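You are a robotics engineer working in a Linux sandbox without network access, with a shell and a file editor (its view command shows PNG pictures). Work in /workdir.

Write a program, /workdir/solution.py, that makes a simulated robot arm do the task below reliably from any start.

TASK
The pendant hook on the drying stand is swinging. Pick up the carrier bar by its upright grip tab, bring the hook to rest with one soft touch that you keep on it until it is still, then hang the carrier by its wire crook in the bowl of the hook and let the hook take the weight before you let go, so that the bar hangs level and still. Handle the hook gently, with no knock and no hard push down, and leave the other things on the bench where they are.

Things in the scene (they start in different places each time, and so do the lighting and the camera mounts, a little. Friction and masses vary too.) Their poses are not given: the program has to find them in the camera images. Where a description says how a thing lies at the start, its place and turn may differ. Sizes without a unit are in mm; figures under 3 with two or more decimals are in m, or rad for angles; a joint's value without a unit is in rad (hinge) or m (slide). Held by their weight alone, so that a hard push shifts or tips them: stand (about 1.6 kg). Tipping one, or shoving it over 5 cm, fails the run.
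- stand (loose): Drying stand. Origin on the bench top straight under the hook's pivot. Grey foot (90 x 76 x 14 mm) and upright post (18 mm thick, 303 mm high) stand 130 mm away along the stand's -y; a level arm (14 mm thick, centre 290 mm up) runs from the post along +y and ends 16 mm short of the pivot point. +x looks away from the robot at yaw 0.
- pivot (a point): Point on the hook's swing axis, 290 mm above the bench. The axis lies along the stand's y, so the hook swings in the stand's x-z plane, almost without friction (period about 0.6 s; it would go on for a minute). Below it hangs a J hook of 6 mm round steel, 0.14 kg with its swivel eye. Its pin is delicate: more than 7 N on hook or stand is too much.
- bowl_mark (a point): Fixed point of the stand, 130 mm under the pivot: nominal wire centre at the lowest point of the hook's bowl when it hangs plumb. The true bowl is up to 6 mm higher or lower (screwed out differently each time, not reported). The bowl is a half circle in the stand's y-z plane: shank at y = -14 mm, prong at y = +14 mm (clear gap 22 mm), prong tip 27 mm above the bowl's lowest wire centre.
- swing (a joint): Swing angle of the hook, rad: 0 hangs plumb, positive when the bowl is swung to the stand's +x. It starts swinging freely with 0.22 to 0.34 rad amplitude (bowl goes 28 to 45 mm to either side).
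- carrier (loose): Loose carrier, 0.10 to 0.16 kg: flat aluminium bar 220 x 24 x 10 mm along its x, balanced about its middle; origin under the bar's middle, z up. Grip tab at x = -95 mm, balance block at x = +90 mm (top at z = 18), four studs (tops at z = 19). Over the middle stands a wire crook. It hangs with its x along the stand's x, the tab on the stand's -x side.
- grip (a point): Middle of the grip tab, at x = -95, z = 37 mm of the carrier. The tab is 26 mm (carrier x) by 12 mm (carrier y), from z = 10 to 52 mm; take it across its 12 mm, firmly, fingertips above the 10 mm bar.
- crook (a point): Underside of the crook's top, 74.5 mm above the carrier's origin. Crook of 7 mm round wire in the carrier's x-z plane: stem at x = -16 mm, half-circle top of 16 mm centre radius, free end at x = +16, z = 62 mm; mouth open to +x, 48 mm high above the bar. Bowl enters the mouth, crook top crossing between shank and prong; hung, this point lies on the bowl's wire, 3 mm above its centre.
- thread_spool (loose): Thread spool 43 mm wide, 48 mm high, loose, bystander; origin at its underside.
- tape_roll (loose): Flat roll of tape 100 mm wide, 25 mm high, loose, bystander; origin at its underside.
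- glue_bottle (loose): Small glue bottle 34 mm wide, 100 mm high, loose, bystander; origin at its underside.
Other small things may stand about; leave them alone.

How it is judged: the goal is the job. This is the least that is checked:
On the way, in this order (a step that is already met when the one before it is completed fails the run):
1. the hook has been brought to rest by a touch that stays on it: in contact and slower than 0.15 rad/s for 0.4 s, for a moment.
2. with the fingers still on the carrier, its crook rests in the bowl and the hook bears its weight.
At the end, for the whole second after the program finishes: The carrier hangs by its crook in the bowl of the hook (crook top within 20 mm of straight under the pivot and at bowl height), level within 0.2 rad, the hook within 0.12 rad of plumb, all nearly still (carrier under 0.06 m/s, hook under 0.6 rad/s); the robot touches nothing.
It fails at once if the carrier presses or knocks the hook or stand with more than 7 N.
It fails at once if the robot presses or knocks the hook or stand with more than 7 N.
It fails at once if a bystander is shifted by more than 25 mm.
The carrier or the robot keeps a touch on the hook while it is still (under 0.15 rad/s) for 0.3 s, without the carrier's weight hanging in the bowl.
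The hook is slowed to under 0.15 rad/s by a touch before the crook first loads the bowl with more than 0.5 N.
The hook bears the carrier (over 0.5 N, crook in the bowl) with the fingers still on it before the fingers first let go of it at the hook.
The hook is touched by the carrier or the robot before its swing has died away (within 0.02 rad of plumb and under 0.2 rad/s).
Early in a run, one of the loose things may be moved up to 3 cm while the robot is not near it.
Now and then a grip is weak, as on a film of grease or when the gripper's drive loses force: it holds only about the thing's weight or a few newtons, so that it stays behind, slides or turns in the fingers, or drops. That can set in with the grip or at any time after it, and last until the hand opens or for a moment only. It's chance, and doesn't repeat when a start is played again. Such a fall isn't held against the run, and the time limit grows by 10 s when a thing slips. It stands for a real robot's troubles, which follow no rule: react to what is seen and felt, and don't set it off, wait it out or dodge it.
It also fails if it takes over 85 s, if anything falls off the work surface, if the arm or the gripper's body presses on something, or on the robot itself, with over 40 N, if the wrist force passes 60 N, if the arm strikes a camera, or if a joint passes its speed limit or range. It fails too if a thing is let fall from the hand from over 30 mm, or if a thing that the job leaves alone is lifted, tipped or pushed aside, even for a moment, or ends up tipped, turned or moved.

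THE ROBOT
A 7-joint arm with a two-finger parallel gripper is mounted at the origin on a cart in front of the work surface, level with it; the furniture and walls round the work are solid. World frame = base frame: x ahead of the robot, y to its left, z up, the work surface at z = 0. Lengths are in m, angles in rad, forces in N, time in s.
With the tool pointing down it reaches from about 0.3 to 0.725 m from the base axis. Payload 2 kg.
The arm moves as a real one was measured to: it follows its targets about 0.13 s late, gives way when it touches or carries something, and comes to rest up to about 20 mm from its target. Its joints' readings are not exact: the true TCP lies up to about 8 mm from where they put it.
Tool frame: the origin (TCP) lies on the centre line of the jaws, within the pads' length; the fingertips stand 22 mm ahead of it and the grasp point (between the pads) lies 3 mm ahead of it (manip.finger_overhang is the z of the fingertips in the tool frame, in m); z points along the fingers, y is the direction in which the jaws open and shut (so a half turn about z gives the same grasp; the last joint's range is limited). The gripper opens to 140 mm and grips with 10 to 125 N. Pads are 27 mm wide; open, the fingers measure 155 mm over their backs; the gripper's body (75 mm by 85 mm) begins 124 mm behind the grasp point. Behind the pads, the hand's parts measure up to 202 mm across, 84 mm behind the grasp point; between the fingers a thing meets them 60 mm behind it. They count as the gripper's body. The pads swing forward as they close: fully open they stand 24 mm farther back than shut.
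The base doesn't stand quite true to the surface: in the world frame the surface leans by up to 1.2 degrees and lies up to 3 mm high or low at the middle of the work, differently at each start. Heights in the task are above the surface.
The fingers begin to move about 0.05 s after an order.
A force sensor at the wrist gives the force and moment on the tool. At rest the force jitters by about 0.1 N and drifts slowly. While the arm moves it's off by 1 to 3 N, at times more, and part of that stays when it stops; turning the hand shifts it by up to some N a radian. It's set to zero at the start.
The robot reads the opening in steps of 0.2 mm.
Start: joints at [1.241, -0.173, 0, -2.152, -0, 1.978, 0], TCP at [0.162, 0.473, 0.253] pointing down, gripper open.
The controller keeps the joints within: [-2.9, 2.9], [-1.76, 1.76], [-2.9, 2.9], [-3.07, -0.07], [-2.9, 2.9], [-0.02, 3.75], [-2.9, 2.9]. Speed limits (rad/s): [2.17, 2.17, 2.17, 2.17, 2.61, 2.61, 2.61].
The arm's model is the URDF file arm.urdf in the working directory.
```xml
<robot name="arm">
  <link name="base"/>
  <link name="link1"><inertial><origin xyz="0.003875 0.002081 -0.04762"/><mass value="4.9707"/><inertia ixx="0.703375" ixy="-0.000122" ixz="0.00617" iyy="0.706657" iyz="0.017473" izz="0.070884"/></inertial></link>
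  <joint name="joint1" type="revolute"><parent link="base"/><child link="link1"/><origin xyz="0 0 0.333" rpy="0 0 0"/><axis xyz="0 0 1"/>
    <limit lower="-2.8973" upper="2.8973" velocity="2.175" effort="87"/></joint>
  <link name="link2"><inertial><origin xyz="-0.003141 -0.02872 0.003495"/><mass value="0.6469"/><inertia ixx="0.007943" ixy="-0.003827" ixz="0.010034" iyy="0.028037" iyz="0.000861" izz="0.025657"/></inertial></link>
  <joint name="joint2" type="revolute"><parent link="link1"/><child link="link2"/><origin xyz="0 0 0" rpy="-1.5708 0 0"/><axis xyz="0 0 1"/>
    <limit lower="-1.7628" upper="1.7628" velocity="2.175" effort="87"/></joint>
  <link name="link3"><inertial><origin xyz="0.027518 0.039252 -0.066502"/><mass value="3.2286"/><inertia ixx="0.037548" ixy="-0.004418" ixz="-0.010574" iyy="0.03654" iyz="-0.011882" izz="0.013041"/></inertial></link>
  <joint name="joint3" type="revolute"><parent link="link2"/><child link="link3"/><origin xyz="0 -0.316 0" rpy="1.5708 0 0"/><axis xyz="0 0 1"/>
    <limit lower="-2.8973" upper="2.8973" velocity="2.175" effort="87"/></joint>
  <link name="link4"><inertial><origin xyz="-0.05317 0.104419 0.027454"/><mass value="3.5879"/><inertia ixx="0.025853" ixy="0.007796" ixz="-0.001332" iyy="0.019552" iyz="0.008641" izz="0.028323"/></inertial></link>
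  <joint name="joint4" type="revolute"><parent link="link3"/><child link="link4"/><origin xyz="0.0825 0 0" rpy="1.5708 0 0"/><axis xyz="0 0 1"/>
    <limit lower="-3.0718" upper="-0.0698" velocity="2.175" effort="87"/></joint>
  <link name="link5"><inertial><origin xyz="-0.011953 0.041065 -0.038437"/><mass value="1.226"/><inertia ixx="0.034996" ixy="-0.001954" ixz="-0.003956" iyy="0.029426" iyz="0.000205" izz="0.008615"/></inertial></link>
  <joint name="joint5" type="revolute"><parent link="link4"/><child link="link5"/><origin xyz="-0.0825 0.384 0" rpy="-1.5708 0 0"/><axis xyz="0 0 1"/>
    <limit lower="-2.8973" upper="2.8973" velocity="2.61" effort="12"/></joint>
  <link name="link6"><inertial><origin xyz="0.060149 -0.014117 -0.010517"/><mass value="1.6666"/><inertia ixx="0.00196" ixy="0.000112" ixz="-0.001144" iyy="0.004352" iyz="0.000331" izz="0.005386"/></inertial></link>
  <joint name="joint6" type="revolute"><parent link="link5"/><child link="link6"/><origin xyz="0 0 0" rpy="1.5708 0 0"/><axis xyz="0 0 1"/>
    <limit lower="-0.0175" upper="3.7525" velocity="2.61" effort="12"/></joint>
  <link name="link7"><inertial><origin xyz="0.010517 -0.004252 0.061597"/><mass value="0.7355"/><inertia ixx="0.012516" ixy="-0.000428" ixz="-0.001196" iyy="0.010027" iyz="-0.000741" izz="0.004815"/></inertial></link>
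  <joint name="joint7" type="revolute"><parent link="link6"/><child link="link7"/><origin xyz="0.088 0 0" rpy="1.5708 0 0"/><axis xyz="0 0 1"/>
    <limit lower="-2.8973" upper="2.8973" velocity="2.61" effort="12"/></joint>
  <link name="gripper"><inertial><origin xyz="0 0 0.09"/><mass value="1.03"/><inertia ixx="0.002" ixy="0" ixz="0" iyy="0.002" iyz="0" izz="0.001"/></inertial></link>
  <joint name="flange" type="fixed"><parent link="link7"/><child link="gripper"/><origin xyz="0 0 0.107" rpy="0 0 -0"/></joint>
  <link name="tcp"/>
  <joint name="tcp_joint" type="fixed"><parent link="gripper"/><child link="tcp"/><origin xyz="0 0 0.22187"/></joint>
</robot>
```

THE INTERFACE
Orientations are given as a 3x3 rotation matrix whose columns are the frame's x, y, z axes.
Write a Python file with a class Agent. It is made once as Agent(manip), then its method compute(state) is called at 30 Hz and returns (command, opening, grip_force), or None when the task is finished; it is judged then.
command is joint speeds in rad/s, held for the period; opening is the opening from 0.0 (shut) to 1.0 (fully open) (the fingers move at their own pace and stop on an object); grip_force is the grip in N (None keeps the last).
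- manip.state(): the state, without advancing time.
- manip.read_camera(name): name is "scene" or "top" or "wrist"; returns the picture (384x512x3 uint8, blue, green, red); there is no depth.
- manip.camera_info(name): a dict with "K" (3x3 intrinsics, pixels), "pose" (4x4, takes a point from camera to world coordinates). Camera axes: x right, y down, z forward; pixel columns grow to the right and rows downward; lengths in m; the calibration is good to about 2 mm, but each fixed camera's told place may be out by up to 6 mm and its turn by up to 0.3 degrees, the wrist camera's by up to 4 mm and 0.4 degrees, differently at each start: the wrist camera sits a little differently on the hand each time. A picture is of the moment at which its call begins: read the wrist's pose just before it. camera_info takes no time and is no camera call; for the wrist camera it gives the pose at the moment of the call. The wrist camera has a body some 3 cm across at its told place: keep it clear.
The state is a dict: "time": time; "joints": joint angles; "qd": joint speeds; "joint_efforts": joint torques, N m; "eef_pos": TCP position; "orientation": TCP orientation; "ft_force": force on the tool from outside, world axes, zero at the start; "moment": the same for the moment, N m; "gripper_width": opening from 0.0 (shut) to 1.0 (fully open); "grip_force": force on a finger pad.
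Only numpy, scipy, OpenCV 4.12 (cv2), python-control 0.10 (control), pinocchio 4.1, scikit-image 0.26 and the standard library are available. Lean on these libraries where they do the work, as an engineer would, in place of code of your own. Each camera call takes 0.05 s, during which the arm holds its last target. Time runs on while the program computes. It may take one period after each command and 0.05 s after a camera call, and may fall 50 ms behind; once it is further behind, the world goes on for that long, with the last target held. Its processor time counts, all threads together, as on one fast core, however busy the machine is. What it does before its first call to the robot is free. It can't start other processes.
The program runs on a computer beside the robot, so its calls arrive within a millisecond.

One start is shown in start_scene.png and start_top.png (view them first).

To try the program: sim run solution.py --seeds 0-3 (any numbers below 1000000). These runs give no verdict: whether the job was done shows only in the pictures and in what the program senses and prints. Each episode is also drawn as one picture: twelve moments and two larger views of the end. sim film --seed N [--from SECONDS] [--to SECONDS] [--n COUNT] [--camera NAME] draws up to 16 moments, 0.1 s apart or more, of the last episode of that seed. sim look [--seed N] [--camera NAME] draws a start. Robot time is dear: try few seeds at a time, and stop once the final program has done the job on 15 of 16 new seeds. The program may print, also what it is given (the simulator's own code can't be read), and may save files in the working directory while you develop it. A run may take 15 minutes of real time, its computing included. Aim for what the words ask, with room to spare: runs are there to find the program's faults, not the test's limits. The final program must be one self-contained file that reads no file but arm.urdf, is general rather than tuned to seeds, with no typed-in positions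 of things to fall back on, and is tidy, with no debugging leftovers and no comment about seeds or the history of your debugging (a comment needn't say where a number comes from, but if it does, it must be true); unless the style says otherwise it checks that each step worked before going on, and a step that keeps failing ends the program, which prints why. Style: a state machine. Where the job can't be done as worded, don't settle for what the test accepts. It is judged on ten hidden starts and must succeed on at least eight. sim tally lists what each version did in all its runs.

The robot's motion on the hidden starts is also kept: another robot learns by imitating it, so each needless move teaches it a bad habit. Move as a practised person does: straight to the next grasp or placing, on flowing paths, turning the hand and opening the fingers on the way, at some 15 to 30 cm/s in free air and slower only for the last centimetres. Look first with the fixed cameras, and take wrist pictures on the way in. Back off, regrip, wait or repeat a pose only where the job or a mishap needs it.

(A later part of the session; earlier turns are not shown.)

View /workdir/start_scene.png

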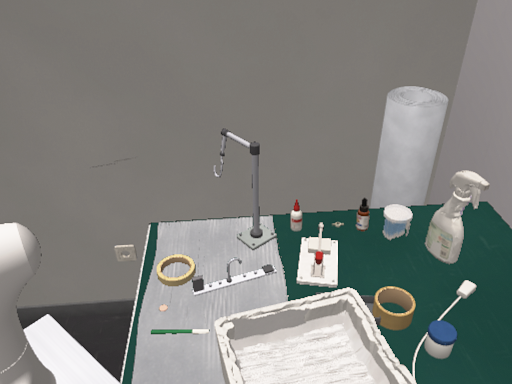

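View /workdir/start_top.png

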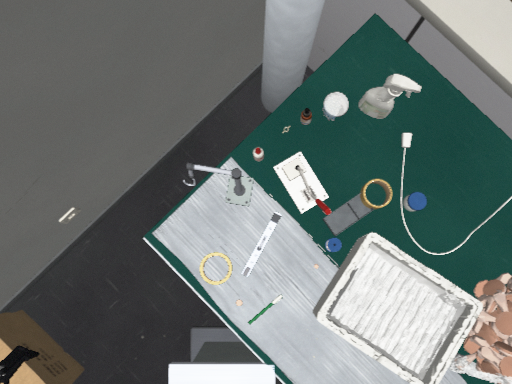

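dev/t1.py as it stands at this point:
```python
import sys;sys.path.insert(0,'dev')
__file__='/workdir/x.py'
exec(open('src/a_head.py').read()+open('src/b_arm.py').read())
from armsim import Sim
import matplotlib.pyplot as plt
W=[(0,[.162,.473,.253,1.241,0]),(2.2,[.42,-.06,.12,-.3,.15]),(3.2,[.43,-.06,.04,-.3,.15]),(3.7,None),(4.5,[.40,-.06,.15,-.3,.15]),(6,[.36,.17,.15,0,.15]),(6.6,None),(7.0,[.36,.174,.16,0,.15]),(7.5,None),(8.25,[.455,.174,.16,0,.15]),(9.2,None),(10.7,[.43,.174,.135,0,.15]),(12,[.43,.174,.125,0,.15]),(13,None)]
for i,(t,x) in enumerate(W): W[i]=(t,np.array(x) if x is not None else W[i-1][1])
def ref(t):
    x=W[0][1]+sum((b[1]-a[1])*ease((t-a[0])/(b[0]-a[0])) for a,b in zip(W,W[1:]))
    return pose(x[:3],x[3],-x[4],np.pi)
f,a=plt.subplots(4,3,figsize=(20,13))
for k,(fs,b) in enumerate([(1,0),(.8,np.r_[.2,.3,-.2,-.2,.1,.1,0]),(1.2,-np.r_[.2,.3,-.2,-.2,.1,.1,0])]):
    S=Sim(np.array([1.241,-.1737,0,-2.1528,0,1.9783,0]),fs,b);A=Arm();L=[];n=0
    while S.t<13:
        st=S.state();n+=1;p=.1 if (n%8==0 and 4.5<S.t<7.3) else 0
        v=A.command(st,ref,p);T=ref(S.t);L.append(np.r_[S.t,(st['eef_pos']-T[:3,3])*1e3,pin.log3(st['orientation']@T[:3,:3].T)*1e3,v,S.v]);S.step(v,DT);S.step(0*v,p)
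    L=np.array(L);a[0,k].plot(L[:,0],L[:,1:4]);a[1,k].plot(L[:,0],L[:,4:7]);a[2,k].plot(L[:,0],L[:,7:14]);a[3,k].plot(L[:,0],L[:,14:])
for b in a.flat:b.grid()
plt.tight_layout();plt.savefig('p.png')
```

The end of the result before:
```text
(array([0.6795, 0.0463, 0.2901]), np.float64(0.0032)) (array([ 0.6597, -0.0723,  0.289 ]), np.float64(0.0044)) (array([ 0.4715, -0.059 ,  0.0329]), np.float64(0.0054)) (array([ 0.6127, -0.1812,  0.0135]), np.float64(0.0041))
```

```bash
cd /workdir; cat > dev/s2_tail.py <<'E'
import pickle,time
W=[(0,[.162,.473,.253,1.241,0]),(2.5,[.5,.04,.25,-.1,.9]),(3.8,[.58,.02,.26,-.1,1.15]),(4.8,None),(6.3,[.53,.15,.26,-.8,1.0]),(7.2,None),(8.5,[.50,-.03,.17,-.2,.7]),(9,None),(10.2,[.47,-.1,.13,-.2,.45]),(10.6,None),(11.8,[.44,-.13,.13,.3,.3]),(12.2,None),(12.95,[.44,-.04,.15,0,.15]),(13.5,None),(15,[.42,-.04,.135,0,.15]),(15.5,None)]
for i,(t,x) in enumerate(W): W[i]=(t,np.array(x) if x is not None else W[i-1][1])
def ref(t):
    x=W[0][1]+sum((b[1]-a[1])*ease((t-a[0])/(b[0]-a[0])) for a,b in zip(W,W[1:]))
    return pose(x[:3],x[3],-x[4],np.pi)
class Agent:
    def __init__(s,m):
        s.m=m;s.a=Arm();s.L=[];s.P=[];s.todo=[2.5,4,4.15,4.3,6.5,6.65,6.8,8.7,10.4,12];s.next=False
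    def compute(s,st):
        if s.next:
            s.P.append((st,s.m.camera_info('wrist'),s.m.read_camera('wrist')));st=s.m.state()
        t=st['time']
        if t>15.5:
            pickle.dump((s.L,s.P),open('/workdir/data/survey2.pkl','wb'));return None
        s.next=bool(s.todo) and t>s.todo[0]
        if s.next:s.todo.pop(0)
        c=time.process_time();v=s.a.command(st,ref,.05*s.next);T=ref(t)
        s.L.append(np.r_[t,(st['eef_pos']-T[:3,3])*1e3,pin.log3(st['orientation']@T[:3,:3].T)*1e3,v,st['qd'],time.process_time()-c])
        return v,.7,None
E
cat src/a_head.py src/b_arm.py dev/s2_tail.py > s2.py; sim run s2.py --seeds 1; python3 -c "
import numpy as np,pickle,cv2,matplotlib.pyplot as plt
L,P=pickle.load(open('data/survey2.pkl','rb'));L=np.array(L);print(L[:,-1].mean())
f,a=plt.subplots(4,figsize=(16,11))
a[0].plot(L[:,0],L[:,1:4]);a[1].plot(L[:,0],L[:,4:7]);a[2].plot(L[:,0],L[:,7:14]);a[3].plot(L[:,0],L[:,14:21]);[b.grid() for b in a];plt.tight_layout();plt.savefig('p.png')
w=[p[2] for p in P[1:]];cv2.imwrite('m.png',np.vstack([np.hstack(w[i*3:i*3+3]) for i in range(3)]))
"; rm s2.py
```

View /workdir/p.png

View /workdir/m.png

```text
seed 1: ran (16.83 s)
  peaks (forces smoothed over 0.04 s; joint_speed as a share of its limit): {'wrist_N': 2.79, 'joint_speed': 0.77}
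seed 1 drawn, picture: /workdir/pics/film_14_1.png
1 run
0.0005751747272727285
```

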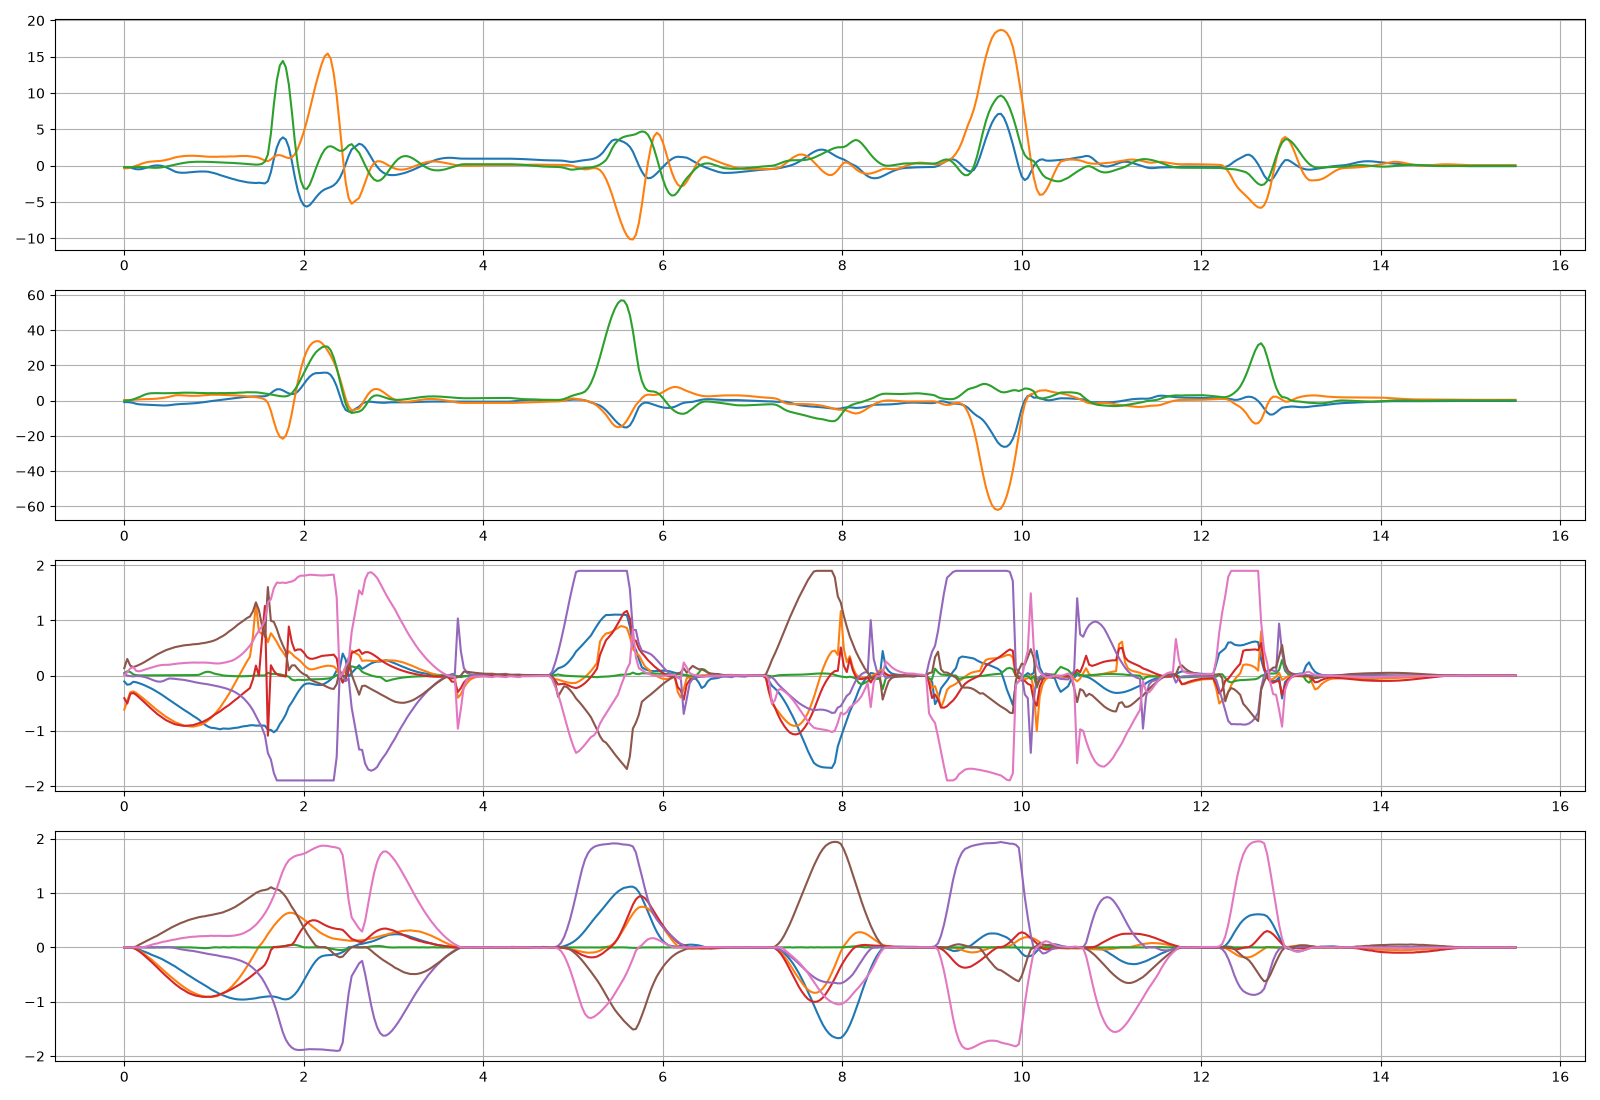

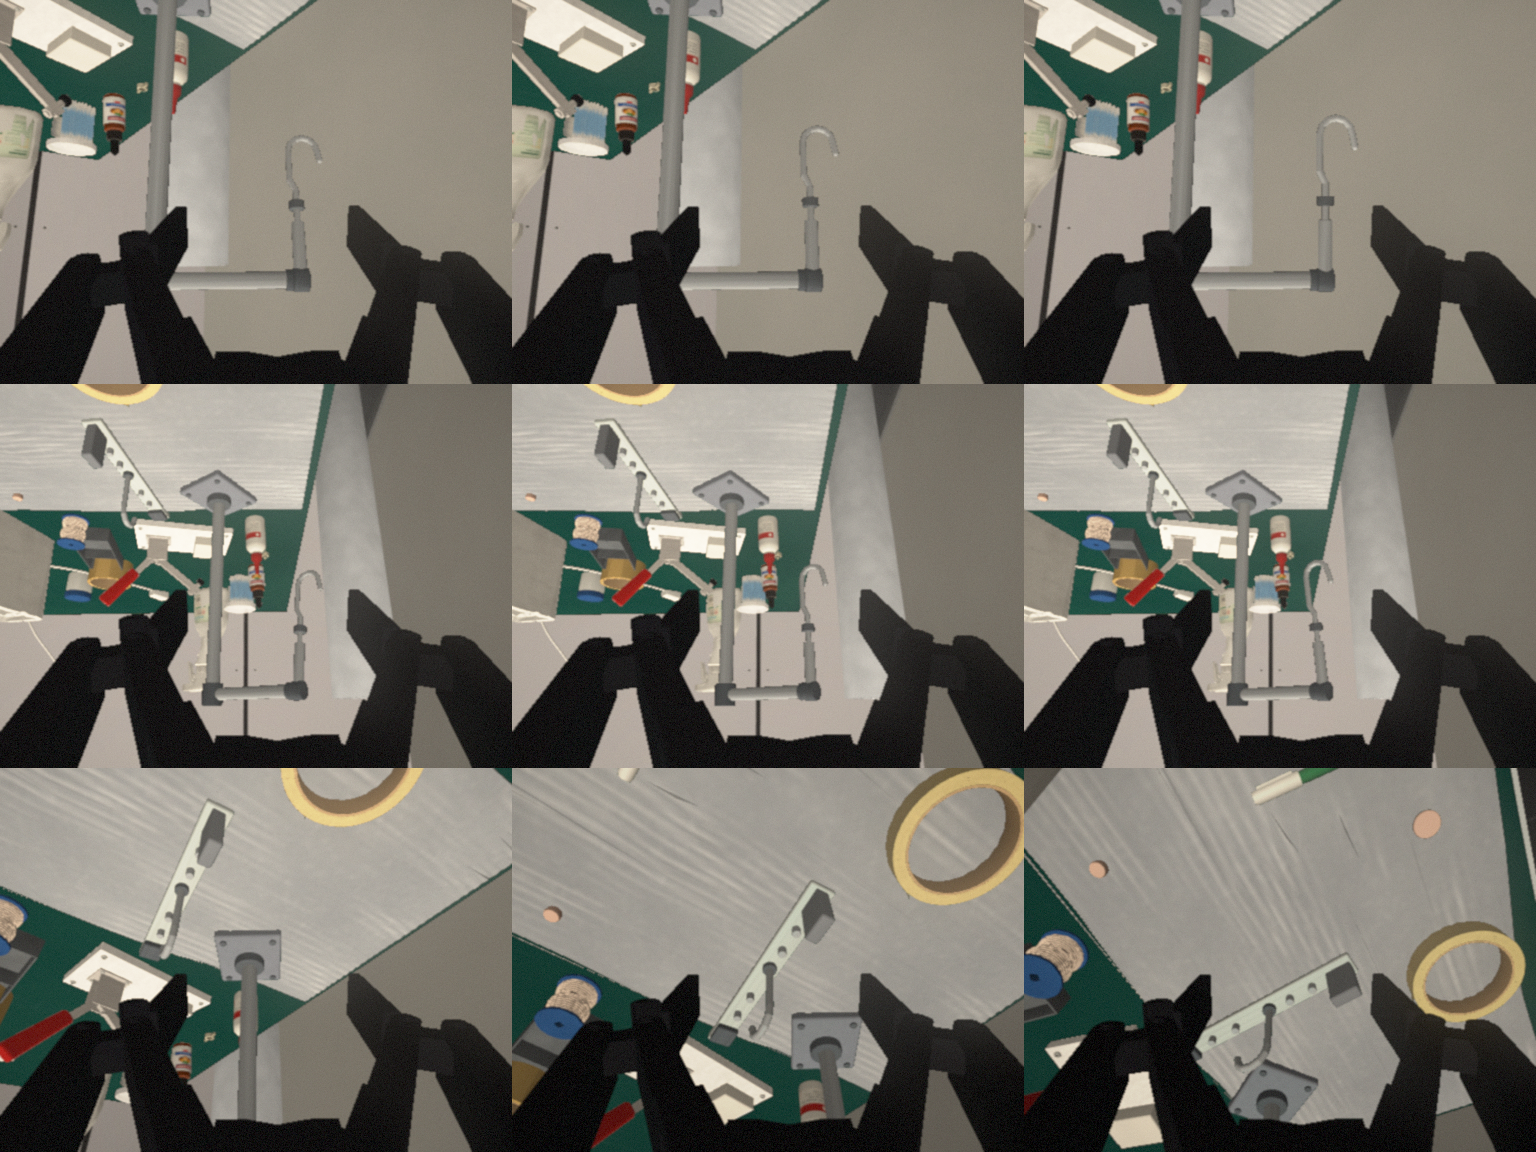

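```bash
cd /workdir; python3 -c "
import numpy as np,pickle,cv2
L,P=pickle.load(open('data/survey2.pkl','rb'))
def z(i,x,y,w,h,s): return cv2.resize(P[i][2][y:y+h,x:x+w],None,fx=s,fy=s,interpolation=cv2.INTER_CUBIC)
a=np.hstack([z(2,260,100,90,200,5),z(3,260,100,90,200,5),z(6,190,130,150,200,5)])
b=np.hstack([z(8,185,100,180,200,5),z(9,160,160,150,200,5)])
cv2.imwrite('m.png',np.vstack([a,b]))
"
```

View /workdir/m.png

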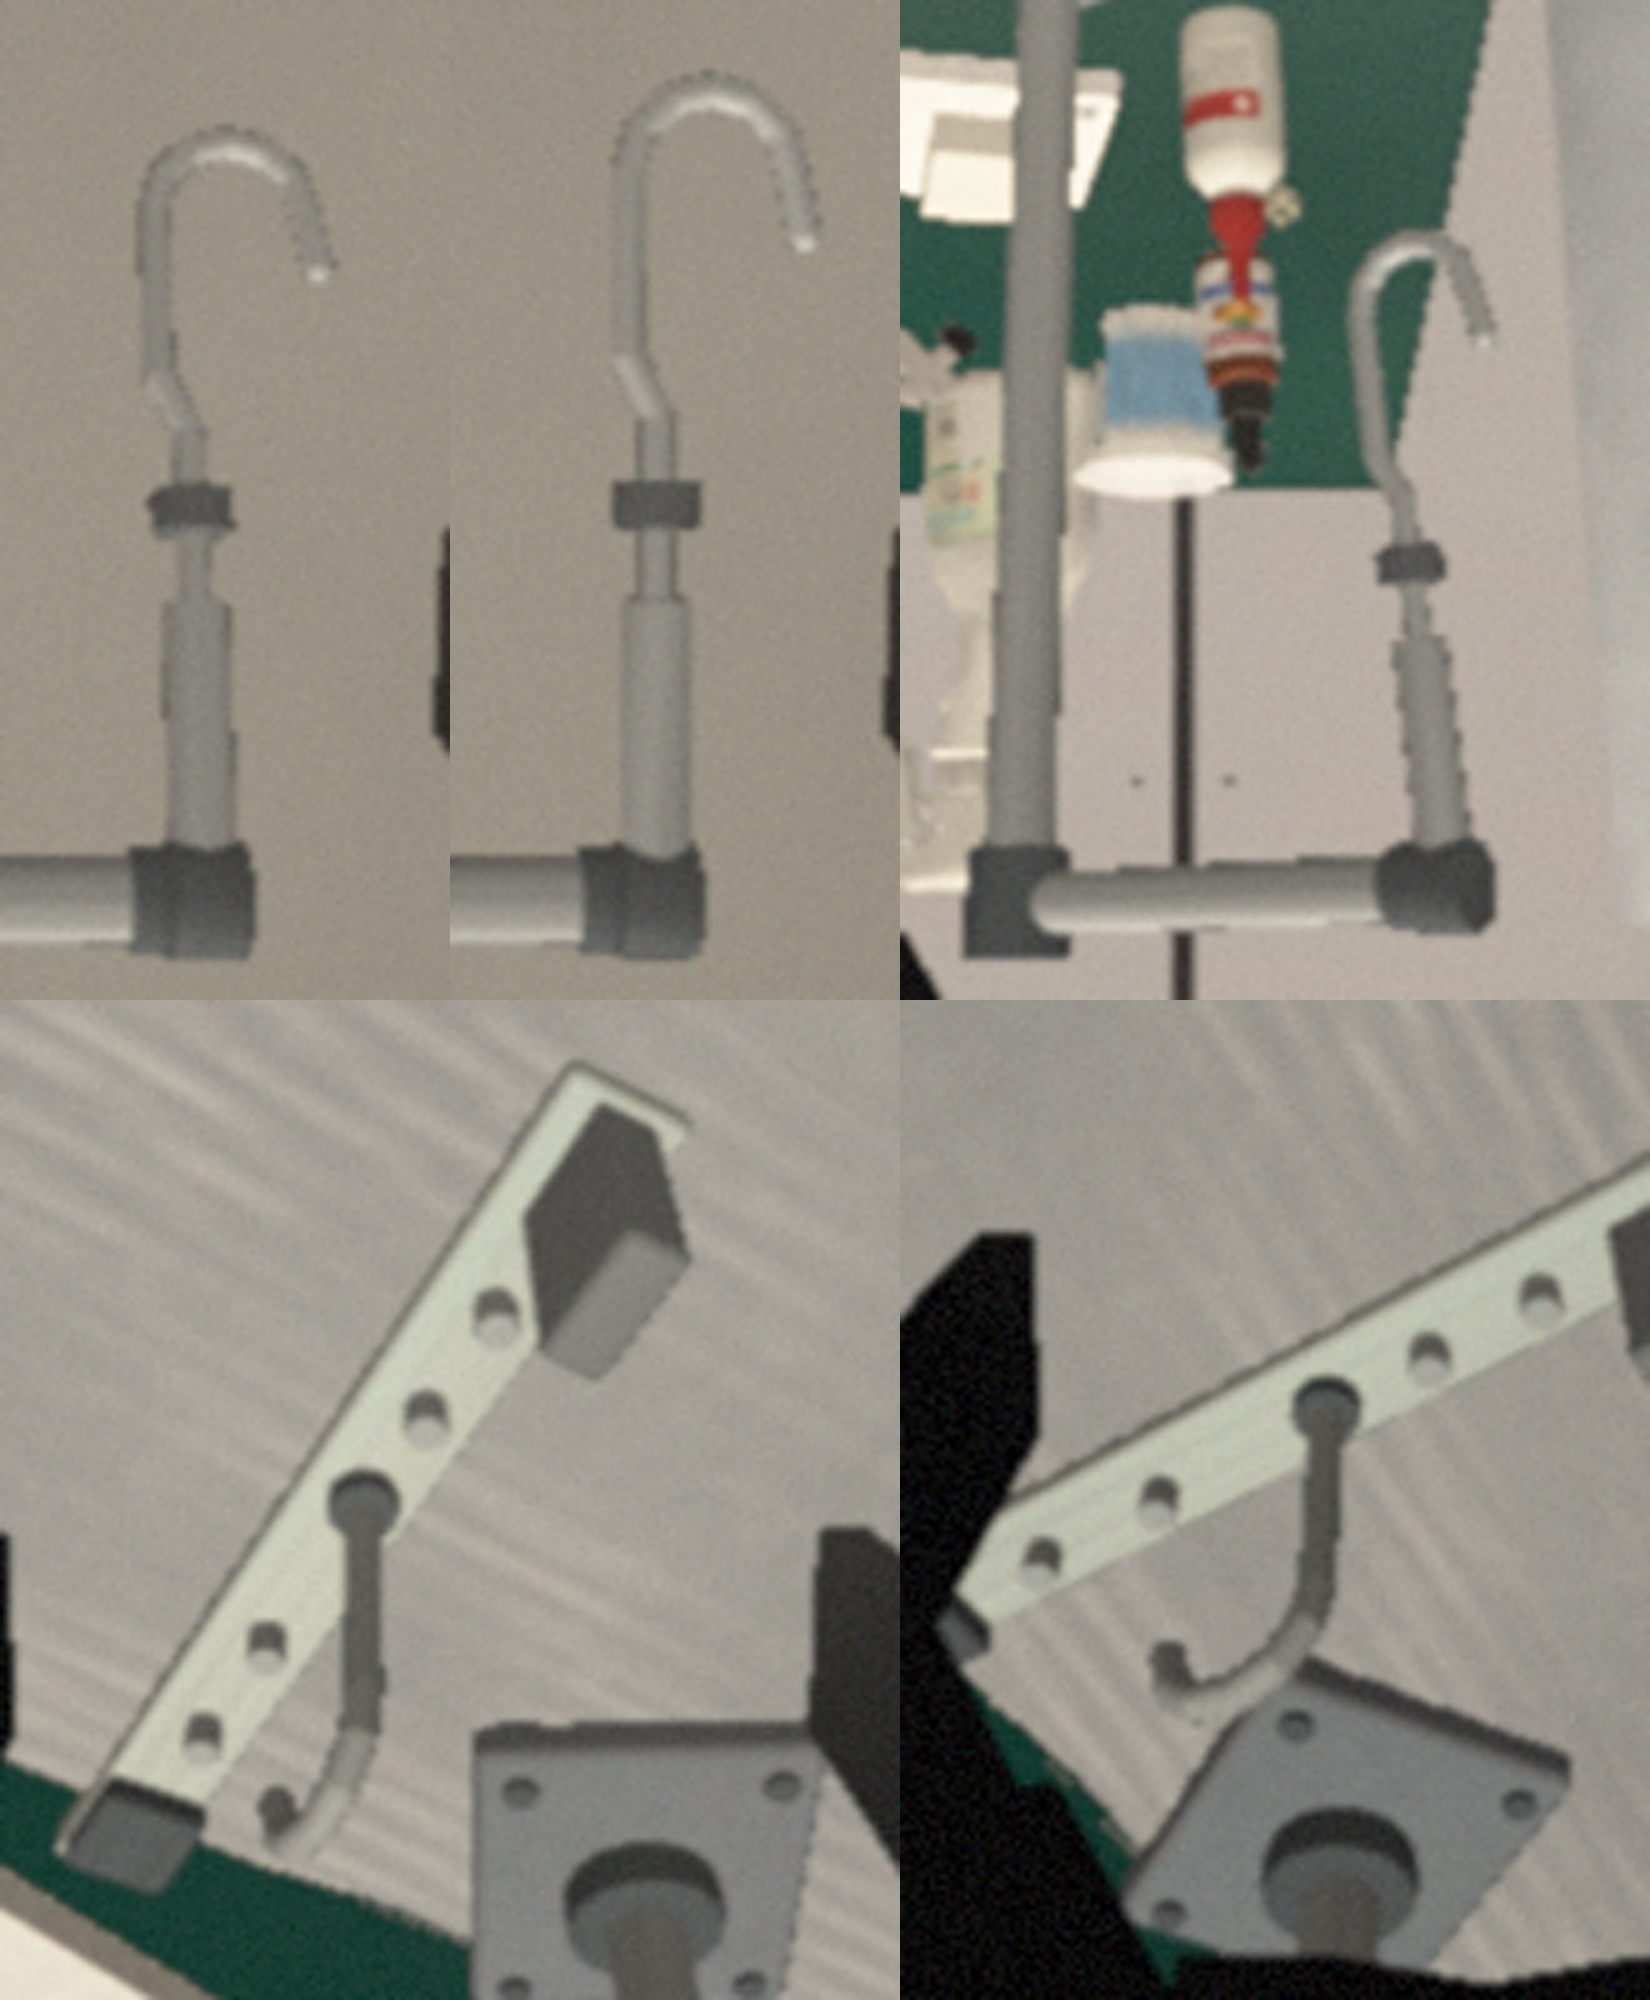

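```bash
cd /workdir; cat > src/c_vision.py <<'E'

# ---------------------------------------------------------------- vision

DARK, GREY, BRIGHT = -1, 0, 1
Edges = namedtuple("Edges", "point tangent inward sign")


class View:
    """One picture in grey, with its camera and the robot's state at that moment."""

    def __init__(self, image, K, T, state):
        self.grey = cv2.cvtColor(image, cv2.COLOR_BGR2GRAY).astype(np.float32)
        self.K, self.T, self.state = K, T, state
        self.blockers = np.zeros((0, 3)), np.zeros((0, 3)), np.zeros(0)

    def project(self, points):
        c = (points - self.T[:3, 3]) @ self.T[:3, :3]
        return c[..., :2] / np.maximum(c[..., 2:], 0.02) * self.K[0, 0] + self.K[:2, 2]

    def sample(self, pixels):
        pixels = pixels.astype(np.float32)
        return cv2.remap(self.grey, pixels, None, cv2.INTER_LINEAR, borderMode=cv2.BORDER_REPLICATE)

    def sees(self, points):
        """Which points are in the picture and not behind one of the blocking capsules."""
        pixels = self.project(points)
        seen = ((pixels > 3) & (pixels < np.array(self.grey.shape[::-1]) - 4)).all(1)
        a, b, radius = self.blockers
        eye = self.T[:3, 3]
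        ray = unit(points - eye)[:, None]
        a, ab = a - eye, b - a
        a_off = a - (ray * a).sum(-1, keepdims=True) * ray
        ab_off = ab - (ray * ab).sum(-1, keepdims=True) * ray
        u = np.clip(-(a_off * ab_off).sum(-1) / ((ab_off ** 2).sum(-1) + 1e-12), 0, 1)[..., None]
        near = np.linalg.norm(a_off + u * ab_off, axis=-1) < radius
        before = (ray * (a + u * ab)).sum(-1) < np.linalg.norm(points - eye, axis=1)[:, None] + radius / 2
        return seen & ~(near & before).any(1)


class Shape:
    """Boxes (centre, half size, shade) and rods (end, end, radius, shade, rimmed), given in mm."""

    def __init__(self, boxes, rods, spacing=5 * MM):
        self.centre, self.half = (np.array([b[i] for b in boxes], float).reshape(-1, 3) * MM for i in (0, 1))
        self.a, self.b, self.radius = (np.array([r[i] for r in rods], float) * MM for i in (0, 1, 2))
        corners, sides = [], []
        for centre, half, (_, _, shade) in zip(self.centre, self.half, boxes):
            for k in range(3):
                i, j = (k + 1) % 3, (k + 2) % 3
                for n1 in np.eye(3)[[i, i]] * [[1], [-1]]:
                    for n2 in np.eye(3)[[j, j]] * [[1], [-1]]:
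                        for u in self._stations(2 * half[k], spacing):
                            point = centre + half * (n1 + n2 + (2 * u - 1) * np.eye(3)[k])
                            corners.append(np.r_[point, n1, n2, 2 * half[j], 2 * half[i], shade])
        for a, b, radius, (_, _, _, shade, rimmed) in zip(self.a, self.b, self.radius, rods):
            length, axis = np.linalg.norm(b - a), unit(b - a)
            sides += [np.r_[a + u * (b - a), axis, radius, shade] for u in self._stations(length, spacing)]
            if rimmed:
                side = unit(np.cross(axis, EX))
                for angle in 2 * np.pi * self._stations(2 * np.pi * radius, 0.7 * spacing):
                    out = np.cos(angle) * side + np.sin(angle) * np.cross(axis, side)
                    for end, cap in ((a, -axis), (b, axis)):
                        corners.append(np.r_[end + radius * out, cap, out, 2 * radius, length, shade])
        self.corners, self.sides = np.array(corners), np.array(sides)

    @staticmethod
    def _stations(length, spacing):
        n = max(1, round(length / spacing))
        return (np.arange(n) + 0.5) / n

    def edges(self, eye, focal):
        """The edge points seen from `eye`. Sign +1: the inward side is the brighter; 0: not known."""
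        c = self.corners
        point, n1, n2, shade = c[:, :3], c[:, 3:6], c[:, 6:9], c[:, 11]
        to_eye = unit(eye - point)
        scale = focal / np.linalg.norm(eye - point, axis=1)
        f1, f2 = (n1 * to_eye).sum(1), (n2 * to_eye).sum(1)
        crease = (f1 > 0) & (f2 > 0)
        first = np.where(crease, n1[:, 2] >= n2[:, 2], f1 > 0)
        face, inward = np.where(first[:, None], n1, n2), -np.where(first[:, None], n2, n1)
        width = np.where(first, f1 * c[:, 9], f2 * c[:, 10]) * scale
        lit = face[:, 2] > 0.5
        sign = np.where(crease, 1, np.where(lit, shade, np.minimum(shade, 0)))
        keep = np.where(crease, lit & (shade != DARK), width > 1.2 * (shade != DARK))
        flat = Edges(point[keep], np.cross(n1, n2)[keep], inward[keep], sign[keep])

        s = np.tile(self.sides, (2, 1))
        out = unit(np.cross(s[:, 3:6], eye - s[:, :3])) * np.repeat([[1], [-1]], len(self.sides), 0)
        round_ = Edges(s[:, :3] + s[:, 6:7] * out, s[:, 3:6], -out, s[:, 7])
        edges = Edges(*(np.concatenate(pair) for pair in zip(flat, round_)))
        seen = ~self._hides(edges.point, eye)
        return Edges(*(field[seen] for field in edges))

    def _hides(self, points, eye):
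        ray = unit(eye - points)[:, None] + 1e-9
        start, shrink = points[:, None] + 1.5 * MM * ray, 0.3 * MM
        mid, reach = (self.centre - start) / ray, (self.half - shrink) / abs(ray)
        hidden = ((mid + reach).min(-1) > np.maximum((mid - reach).max(-1), 0)).any(1)
        axis, length = unit(self.b - self.a), np.linalg.norm(self.b - self.a, axis=1)
        rel = start - (self.a + self.b) / 2
        rel_along, ray_along = (rel * axis).sum(-1), ray[:, 0] @ axis.T
        A = 1 - ray_along ** 2 + 1e-9
        B = (rel * ray).sum(-1) - rel_along * ray_along
        C = (rel * rel).sum(-1) - rel_along ** 2 - (self.radius - shrink) ** 2
        root = np.sqrt(np.maximum(B * B - A * C, 0))
        mid, reach = -rel_along / ray_along, (length / 2 - shrink) / abs(ray_along)
        enter, leave = np.maximum((-B - root) / A, mid - reach), np.minimum((-B + root) / A, mid + reach)
        return hidden | (leave > np.maximum(enter, 0)).any(1)


class Scan:
    """Brightness steps found across a shape's edges in one view, within `reach` pixels."""
    STEP = 0.5

    def __init__(self, view, shape, T, reach):
        edges = shape.edges(apply(inv(T), view.T[:3, 3]), view.K[0, 0])
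        self.view, self.total = view, len(edges.point)
        seen = view.sees(apply(T, edges.point))
        self.point, tangent, inward, sign = (field[seen] for field in edges)
        self.count = len(self.point)
        self.pixel = view.project(apply(T, self.point))
        along = unit(view.project(apply(T, self.point + MM * tangent)) - self.pixel)
        self.normal = along[:, ::-1] * [1, -1]
        inward = view.project(apply(T, self.point + MM * inward)) - self.pixel
        self.normal *= np.where((self.normal * inward).sum(1) < 0, -1, 1)[:, None]
        offsets = np.arange(-reach - 1, reach + 1.01, self.STEP)
        self.offsets = offsets[2:-2]
        self.where = self.strength = np.zeros((0, len(self.offsets)))
        if self.count:
            line = self.pixel[:, None] + offsets[:, None] * self.normal[:, None]
            profile = sum(view.sample(line + side * along[:, None]) for side in (-0.5, 0.5)) / 2
            slope = profile[:, 2:] - profile[:, :-2]
            slope = np.where(sign[:, None] == 0, abs(slope), slope * sign[:, None])
            low, mid, high = slope[:, :-2], slope[:, 1:-1], slope[:, 2:]
            peak = (mid > 0) & (mid >= low) & (mid > high)
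            self.where = self.offsets + self.STEP * (high - low) / np.maximum(4 * mid - 2 * (low + high), 1e-6)
            self.strength = peak * mid ** 2 / (mid ** 2 + 10.0 ** 2)

    def shift(self, T):
        """How far each edge point moves across its edge when the shape is put at T."""
        return ((self.view.project(apply(T, self.point)) - self.pixel) * self.normal).sum(1)

    def support(self, shifts):
        """Summed edge strength for each row of per-point shifts."""
        soft = cv2.GaussianBlur(self.strength, (7, 1), 1.3, borderType=cv2.BORDER_CONSTANT) * 3.3
        index = np.clip(np.rint((shifts - self.offsets[0]) / self.STEP).astype(int), 0, len(self.offsets) - 1)
        return soft[np.arange(self.count), index].sum(-1)

    def best_slide(self, reach):
        """Per-point shifts of the slide in the picture that lays the edges best."""
        grid = np.arange(-reach, reach + 0.1, 1.0)
        slides = np.stack(np.meshgrid(grid, grid), -1).reshape(-1, 2)
        shifts = slides @ self.normal.T
        return shifts[np.argmax(self.support(shifts))]

    def match(self, shift, sigma):
        """The likely edge offsets near `shift`, and their weights."""
        w = self.strength * np.exp(-0.5 * ((self.where - shift[:, None]) / sigma) ** 2)
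        total = w.sum(1)
        return (w * self.where).sum(1) / (total + 1e-9), total / (total + 0.25), w.max(1)


def fit(shape, T, views, spread, slide=0, free_cameras=False):
    """Refine a shape's pose on its edges. Returns the pose and the share of the edges that was found.

    spread: how far the pose may be off (shift, turn). slide: pixels searched first for a gross offset.
    With free_cameras the views' cameras are turned, in place, so that they agree on the shape.
    """
    spread = np.r_[spread, [0.004] * (3 * len(views) * free_cameras)]
    start, cameras = T, [view.T for view in views]
    x = np.zeros(len(spread))
    quality = 0.0
    for sigmas in ((2.0, 1.5, 1.2, 1.0), (1.0, 0.8, 0.7, 0.7)):
        scans = [(k, Scan(view, shape, T, 1.4 * slide + 4)) for k, view in enumerate(views)]
        scans = [(k, scan) for k, scan in scans if scan.count > 12]
        if not scans:
            return start, 0.0
        blocks = []
        for k, scan in scans:
            J = np.zeros((scan.count, len(x)))
            J[:, :6] = np.stack([scan.shift(nudge(T, 1e-5 * e)) for e in np.eye(6)], 1) / 1e-5
            if free_cameras:
                C = scan.view.T
                turned = [C @ nudge(np.eye(4), -1e-5 * e) @ inv(C) @ T for e in np.eye(6)[3:]]
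                J[:, 6 + 3 * k:9 + 3 * k] = np.stack([scan.shift(each) for each in turned], 1) / 1e-5
            blocks.append(J)
        J, prior = np.vstack(blocks), np.diag(spread ** -2.0)

        def solve(wanted, weight):
            return np.linalg.solve(J.T @ (weight[:, None] * J) + prior, J.T @ (weight * wanted) - prior @ x)

        if slide:
            shifts = [scan.best_slide(slide) for _, scan in scans]
        else:
            shifts = [np.zeros(scan.count) for _, scan in scans]
        for sigma in sigmas:
            found = [scan.match(shift, sigma) for (_, scan), shift in zip(scans, shifts)]
            wanted, weight, best = (np.concatenate(field) for field in zip(*found))
            step = solve(wanted, weight)
            shifts = [block @ step for block in blocks]
        x, slide, quality = x + step, 0, best.mean()
        T = nudge(start, x[:6])
        if free_cameras:
            for k, view in enumerate(views):
                view.T = nudge(cameras[k], np.r_[0, 0, 0, x[6 + 3 * k:9 + 3 * k]])
    return T, quality


def search(marks, views, low, high, yaws, count, floor=0.0):
    """Likely poses of a thing standing on the bench, from its dark and bright marks.

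    marks: (x, y, z, size, shade) in mm. Each picture is flattened onto the marks' heights and filtered for
    blobs; the responses are summed for every place between `low` and `high` and every yaw.
    """
    cell, pad = 5 * MM, 28
    xs, ys = (np.arange(-pad, round((h - l) / cell) + pad) * cell + l for l, h in zip(low, high))
    grid = np.stack(np.meshgrid(xs, ys, 0.0, indexing="ij"), -1)[:, :, 0]
    nx, ny = len(xs) - 2 * pad, len(ys) - 2 * pad
    score = np.zeros((len(yaws), nx, ny), np.float32)
    for view in views:
        blobs = {}
        for z, size in {mark[2:4] for mark in marks}:
            flat = np.log(view.sample(view.project(grid + (floor + z * MM) * EZ)) + 20)
            inner, outer = (cv2.GaussianBlur(flat, (0, 0), k * size * MM / cell) for k in (0.35, 1.0))
            blobs[z, size] = np.tanh((inner - outer) / 0.12)
        for layer, yaw in zip(score, yaws):
            total = np.zeros_like(layer)
            c, s = np.cos(yaw) * MM / cell, np.sin(yaw) * MM / cell
            for x, y, z, size, shade in marks:
                i, j = pad + round(c * x - s * y), pad + round(s * x + c * y)
                total += shade * blobs[z, size][i:i + nx, j:j + ny]
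            layer += cv2.dilate(total, np.ones((3, 3), np.uint8))
    best = cv2.GaussianBlur(score.max(0), (3, 3), 0)
    peaks = np.argwhere(best == ndimage.maximum_filter(best, 5))
    peaks = peaks[np.argsort(-best[tuple(peaks.T)])[:count]]
    return [pose((xs[i + pad], ys[j + pad], floor), yaws[score[:, i, j].argmax()]) for i, j in peaks]

E
cat > dev/shapecal.py <<'E'
import sys,pickle
__file__='/workdir/x.py'
exec(open('src/a_head.py').read()+open('src/c_vision.py').read())
np.set_printoptions(precision=4,suppress=True,linewidth=150)
def arc(c,u,v,r,a0,a1,n,w,sh):
    p=[np.array(c)+r*(np.cos(a)*u+np.sin(a)*v) for a in np.linspace(a0,a1,n+1)]
    return [(a,b,w,sh,False) for a,b in zip(p,p[1:])]
def carrier(p,sp=2.5e-3):
    return Shape([((0,0,5),(110,12,5),BRIGHT),((-95,0,31),(13,6,21),DARK),((90,0,14),(p['bx'],p['by'],4),DARK)],
      [((p[k],0,10),(p[k],0,19),p['sr'],DARK,True) for k in('s1','s2','s3','s4')]+[((-16,0,10),(-16,0,p['fh']),p['fr'],DARK,True),((-16,0,14),(-16,0,62),3.5,DARK,False)]+arc((0,0,62),EX,EZ,16,0,np.pi,6,3.5,GREY),sp)
def stand(p,sp=2.5e-3):
    return Shape([((0,-130,7),(45,38,7),GREY)],
     [((0,-130,14),(0,-130,p['fh']),p['fr'],DARK,True),((0,-130,20),(0,-130,280),9,GREY,False),((0,-130,p['k0']),(0,-130,p['k1']),p['kr'],DARK,True),
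      ((0,-120,290),(0,-20,290),7,GREY,False),((0,p['p0'],290),(0,p['p1'],290),p['pr'],DARK,True)]+[((a*p['sx'],-130+b*p['sy'],14),(a*p['sx'],-130+b*p['sy'],16),p['sr'],DARK,True) for a in(1,-1) for b in (1,-1)],sp)
PC=dict(bx=14,by=10,s1=-66,s2=-42,s3=30,s4=58,sr=3.7,fh=14,fr=7)
PS=dict(fh=24,fr=17,k0=277,k1=304,kr=12.5,p0=-21.5,p1=-1,pr=9,sx=34,sy=27,sr=4)
def draw(view,items,s=3):
    im=cv2.resize(cv2.cvtColor(view.grey.astype(np.uint8),cv2.COLOR_GRAY2BGR),None,fx=s,fy=s,interpolation=cv2.INTER_CUBIC)
    for sh,T in items:
        e=sh.edges(apply(inv(T),view.T[:3,3]),view.K[0,0]); ok=view.sees(apply(T,e.point))
        for px,sg in zip(view.project(apply(T,e.point[ok])),e.sign[ok]):
            cv2.circle(im,tuple(np.rint((px+.5)*s-.5).astype(int)),1,{-1:(0,0,255),0:(0,255,0),1:(255,100,0)}[int(sg)],-1)
    return im
if __name__=='__main__':
  L,P=pickle.load(open('data/survey2.pkl','rb'))
  V=[View(p[2],p[1]['K'],p[1]['pose'],p[0]) for p in P]
  C0=pose((.543,-.121,0),-.71);S0=pose((.68,.055,0),-.16)
  sp=[.02]*3+[.02,.02,.1]
  Cs=[];Ss=[]
  for i in (4,7,8,9):
    T,q=fit(carrier(PC),C0,[V[i]],sp,20);T,q=fit(carrier(PC),T,[V[i]],sp,3);Cs.append([V[i],T]);print(offset(C0,T),q)
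  for i in (2,4,6,7):
    T,q=fit(stand(PS),S0,[V[i]],sp,20);T,q=fit(stand(PS),T,[V[i]],sp,3);Ss.append([V[i],T]);print(offset(S0,T),q)
  for mk,p,obs in ((carrier,PC,Cs),(stand,PS,Ss)):
   for it in range(3):
    for k in p:
        c=p[k]+np.arange(-8,8.1)*(.5 if it==0 else .25)*(.3 if k[-1]=='r' else 1);sc=[]
        for v in c:
            sh=mk({**p,k:v}); tot=0
            for view,T in obs:
                s=Scan(view,sh,T,4); tot+=(s.match(np.zeros(s.count),.7)[2]-.4).sum()
            sc.append(tot)
        p[k]=round(float(c[np.argmax(ndimage.gaussian_filter1d(sc,1))]),2)
    for o in obs:o[1],q=fit(mk(p),o[1],[o[0]],sp)
    print(p)
  cv2.imwrite('m.png',np.vstack([np.hstack([draw(Cs[1][0],[(carrier(PC),Cs[1][1]),(stand(PS),Ss[3][1])],4)[50:1000,450:1250],draw(Cs[2][0],[(carrier(PC),Cs[2][1])],4)[350:1300,650:1450]]),np.hstack([draw(Ss[0][0],[(stand(PS),Ss[0][1])],4)[400:1400,550:1350],draw(Ss[1][0],[(stand(PS),Ss[1][1])],4)[300:1300,550:1350]])]))
E
python3 dev/shapecal.py
```

View /workdir/m.png

```text
[ 0.0325 -0.0164 -0.0098 -0.0181 -0.0219  0.044 ] 0.46379800355358014
[ 0.0234 -0.0028 -0.0079 -0.0071 -0.0564  0.009 ] 0.5436573676001824
[ 0.0167 -0.0022 -0.001   0.0041 -0.0282  0.0062] 0.4848260266318305
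[ 0.0139 -0.0044  0.0021 -0.0205 -0.0208 -0.0002] 0.3992626451451199
[ 0.0023 -0.011   0.0018 -0.0074  0.0225 -0.0119] 0.5236290315530905
[ 0.0019 -0.0087  0.003  -0.0024  0.0185 -0.0122] 0.5896046379725632
[ 0.0021 -0.0087  0.0031 -0.0004  0.0203 -0.0131] 0.5857153529201403
[ 0.0023 -0.009   0.0005 -0.0062  0.0057 -0.0079] 0.5139039975170288
{'bx': 13.5, 'by': 11.0, 's1': -65.5, 's2': -40.5, 's3': 26.0, 's4': 54.0, 'sr': 3.85, 'fh': 14.5, 'fr': 6.85}
{'bx': 13.0, 'by': 11.25, 's1': -65.5, 's2': -40.25, 's3': 24.5, 's4': 54.25, 'sr': 3.77, 'fh': 14.75, 'fr': 6.85}
{'bx': 12.75, 'by': 11.25, 's1': -65.5, 's2': -40.25, 's3': 24.5, 's4': 54.25, 'sr': 3.77, 'fh': 14.75, 'fr': 6.85}
{'fh': 26.0, 'fr': 16.85, 'k0': 278.0, 'k1': 303.5, 'kr': 12.5, 'p0': -20.5, 'p1': -1.5, 'pr': 9.0, 'sx': 35.5, 'sy': 28.0, 'sr': 3.85}
{'fh': 26.5, 'fr': 16.7, 'k0': 277.75, 'k1': 303.5, 'kr': 12.43, 'p0': -20.25, 'p1': -1.5, 'pr': 9.07, 'sx': 35.25, 'sy': 28.0, 'sr': 3.77}
{'fh': 26.75, 'fr': 16.62, 'k0': 277.75, 'k1': 303.5, 'kr': 12.43, 'p0': -20.25, 'p1': -1.5, 'pr': 9.0, 'sx': 35.0, 'sy': 28.0, 'sr': 3.77}
<string>:192: RuntimeWarning: invalid value encountered in divide
<string>:192: RuntimeWarning: divide by zero encountered in divide
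```

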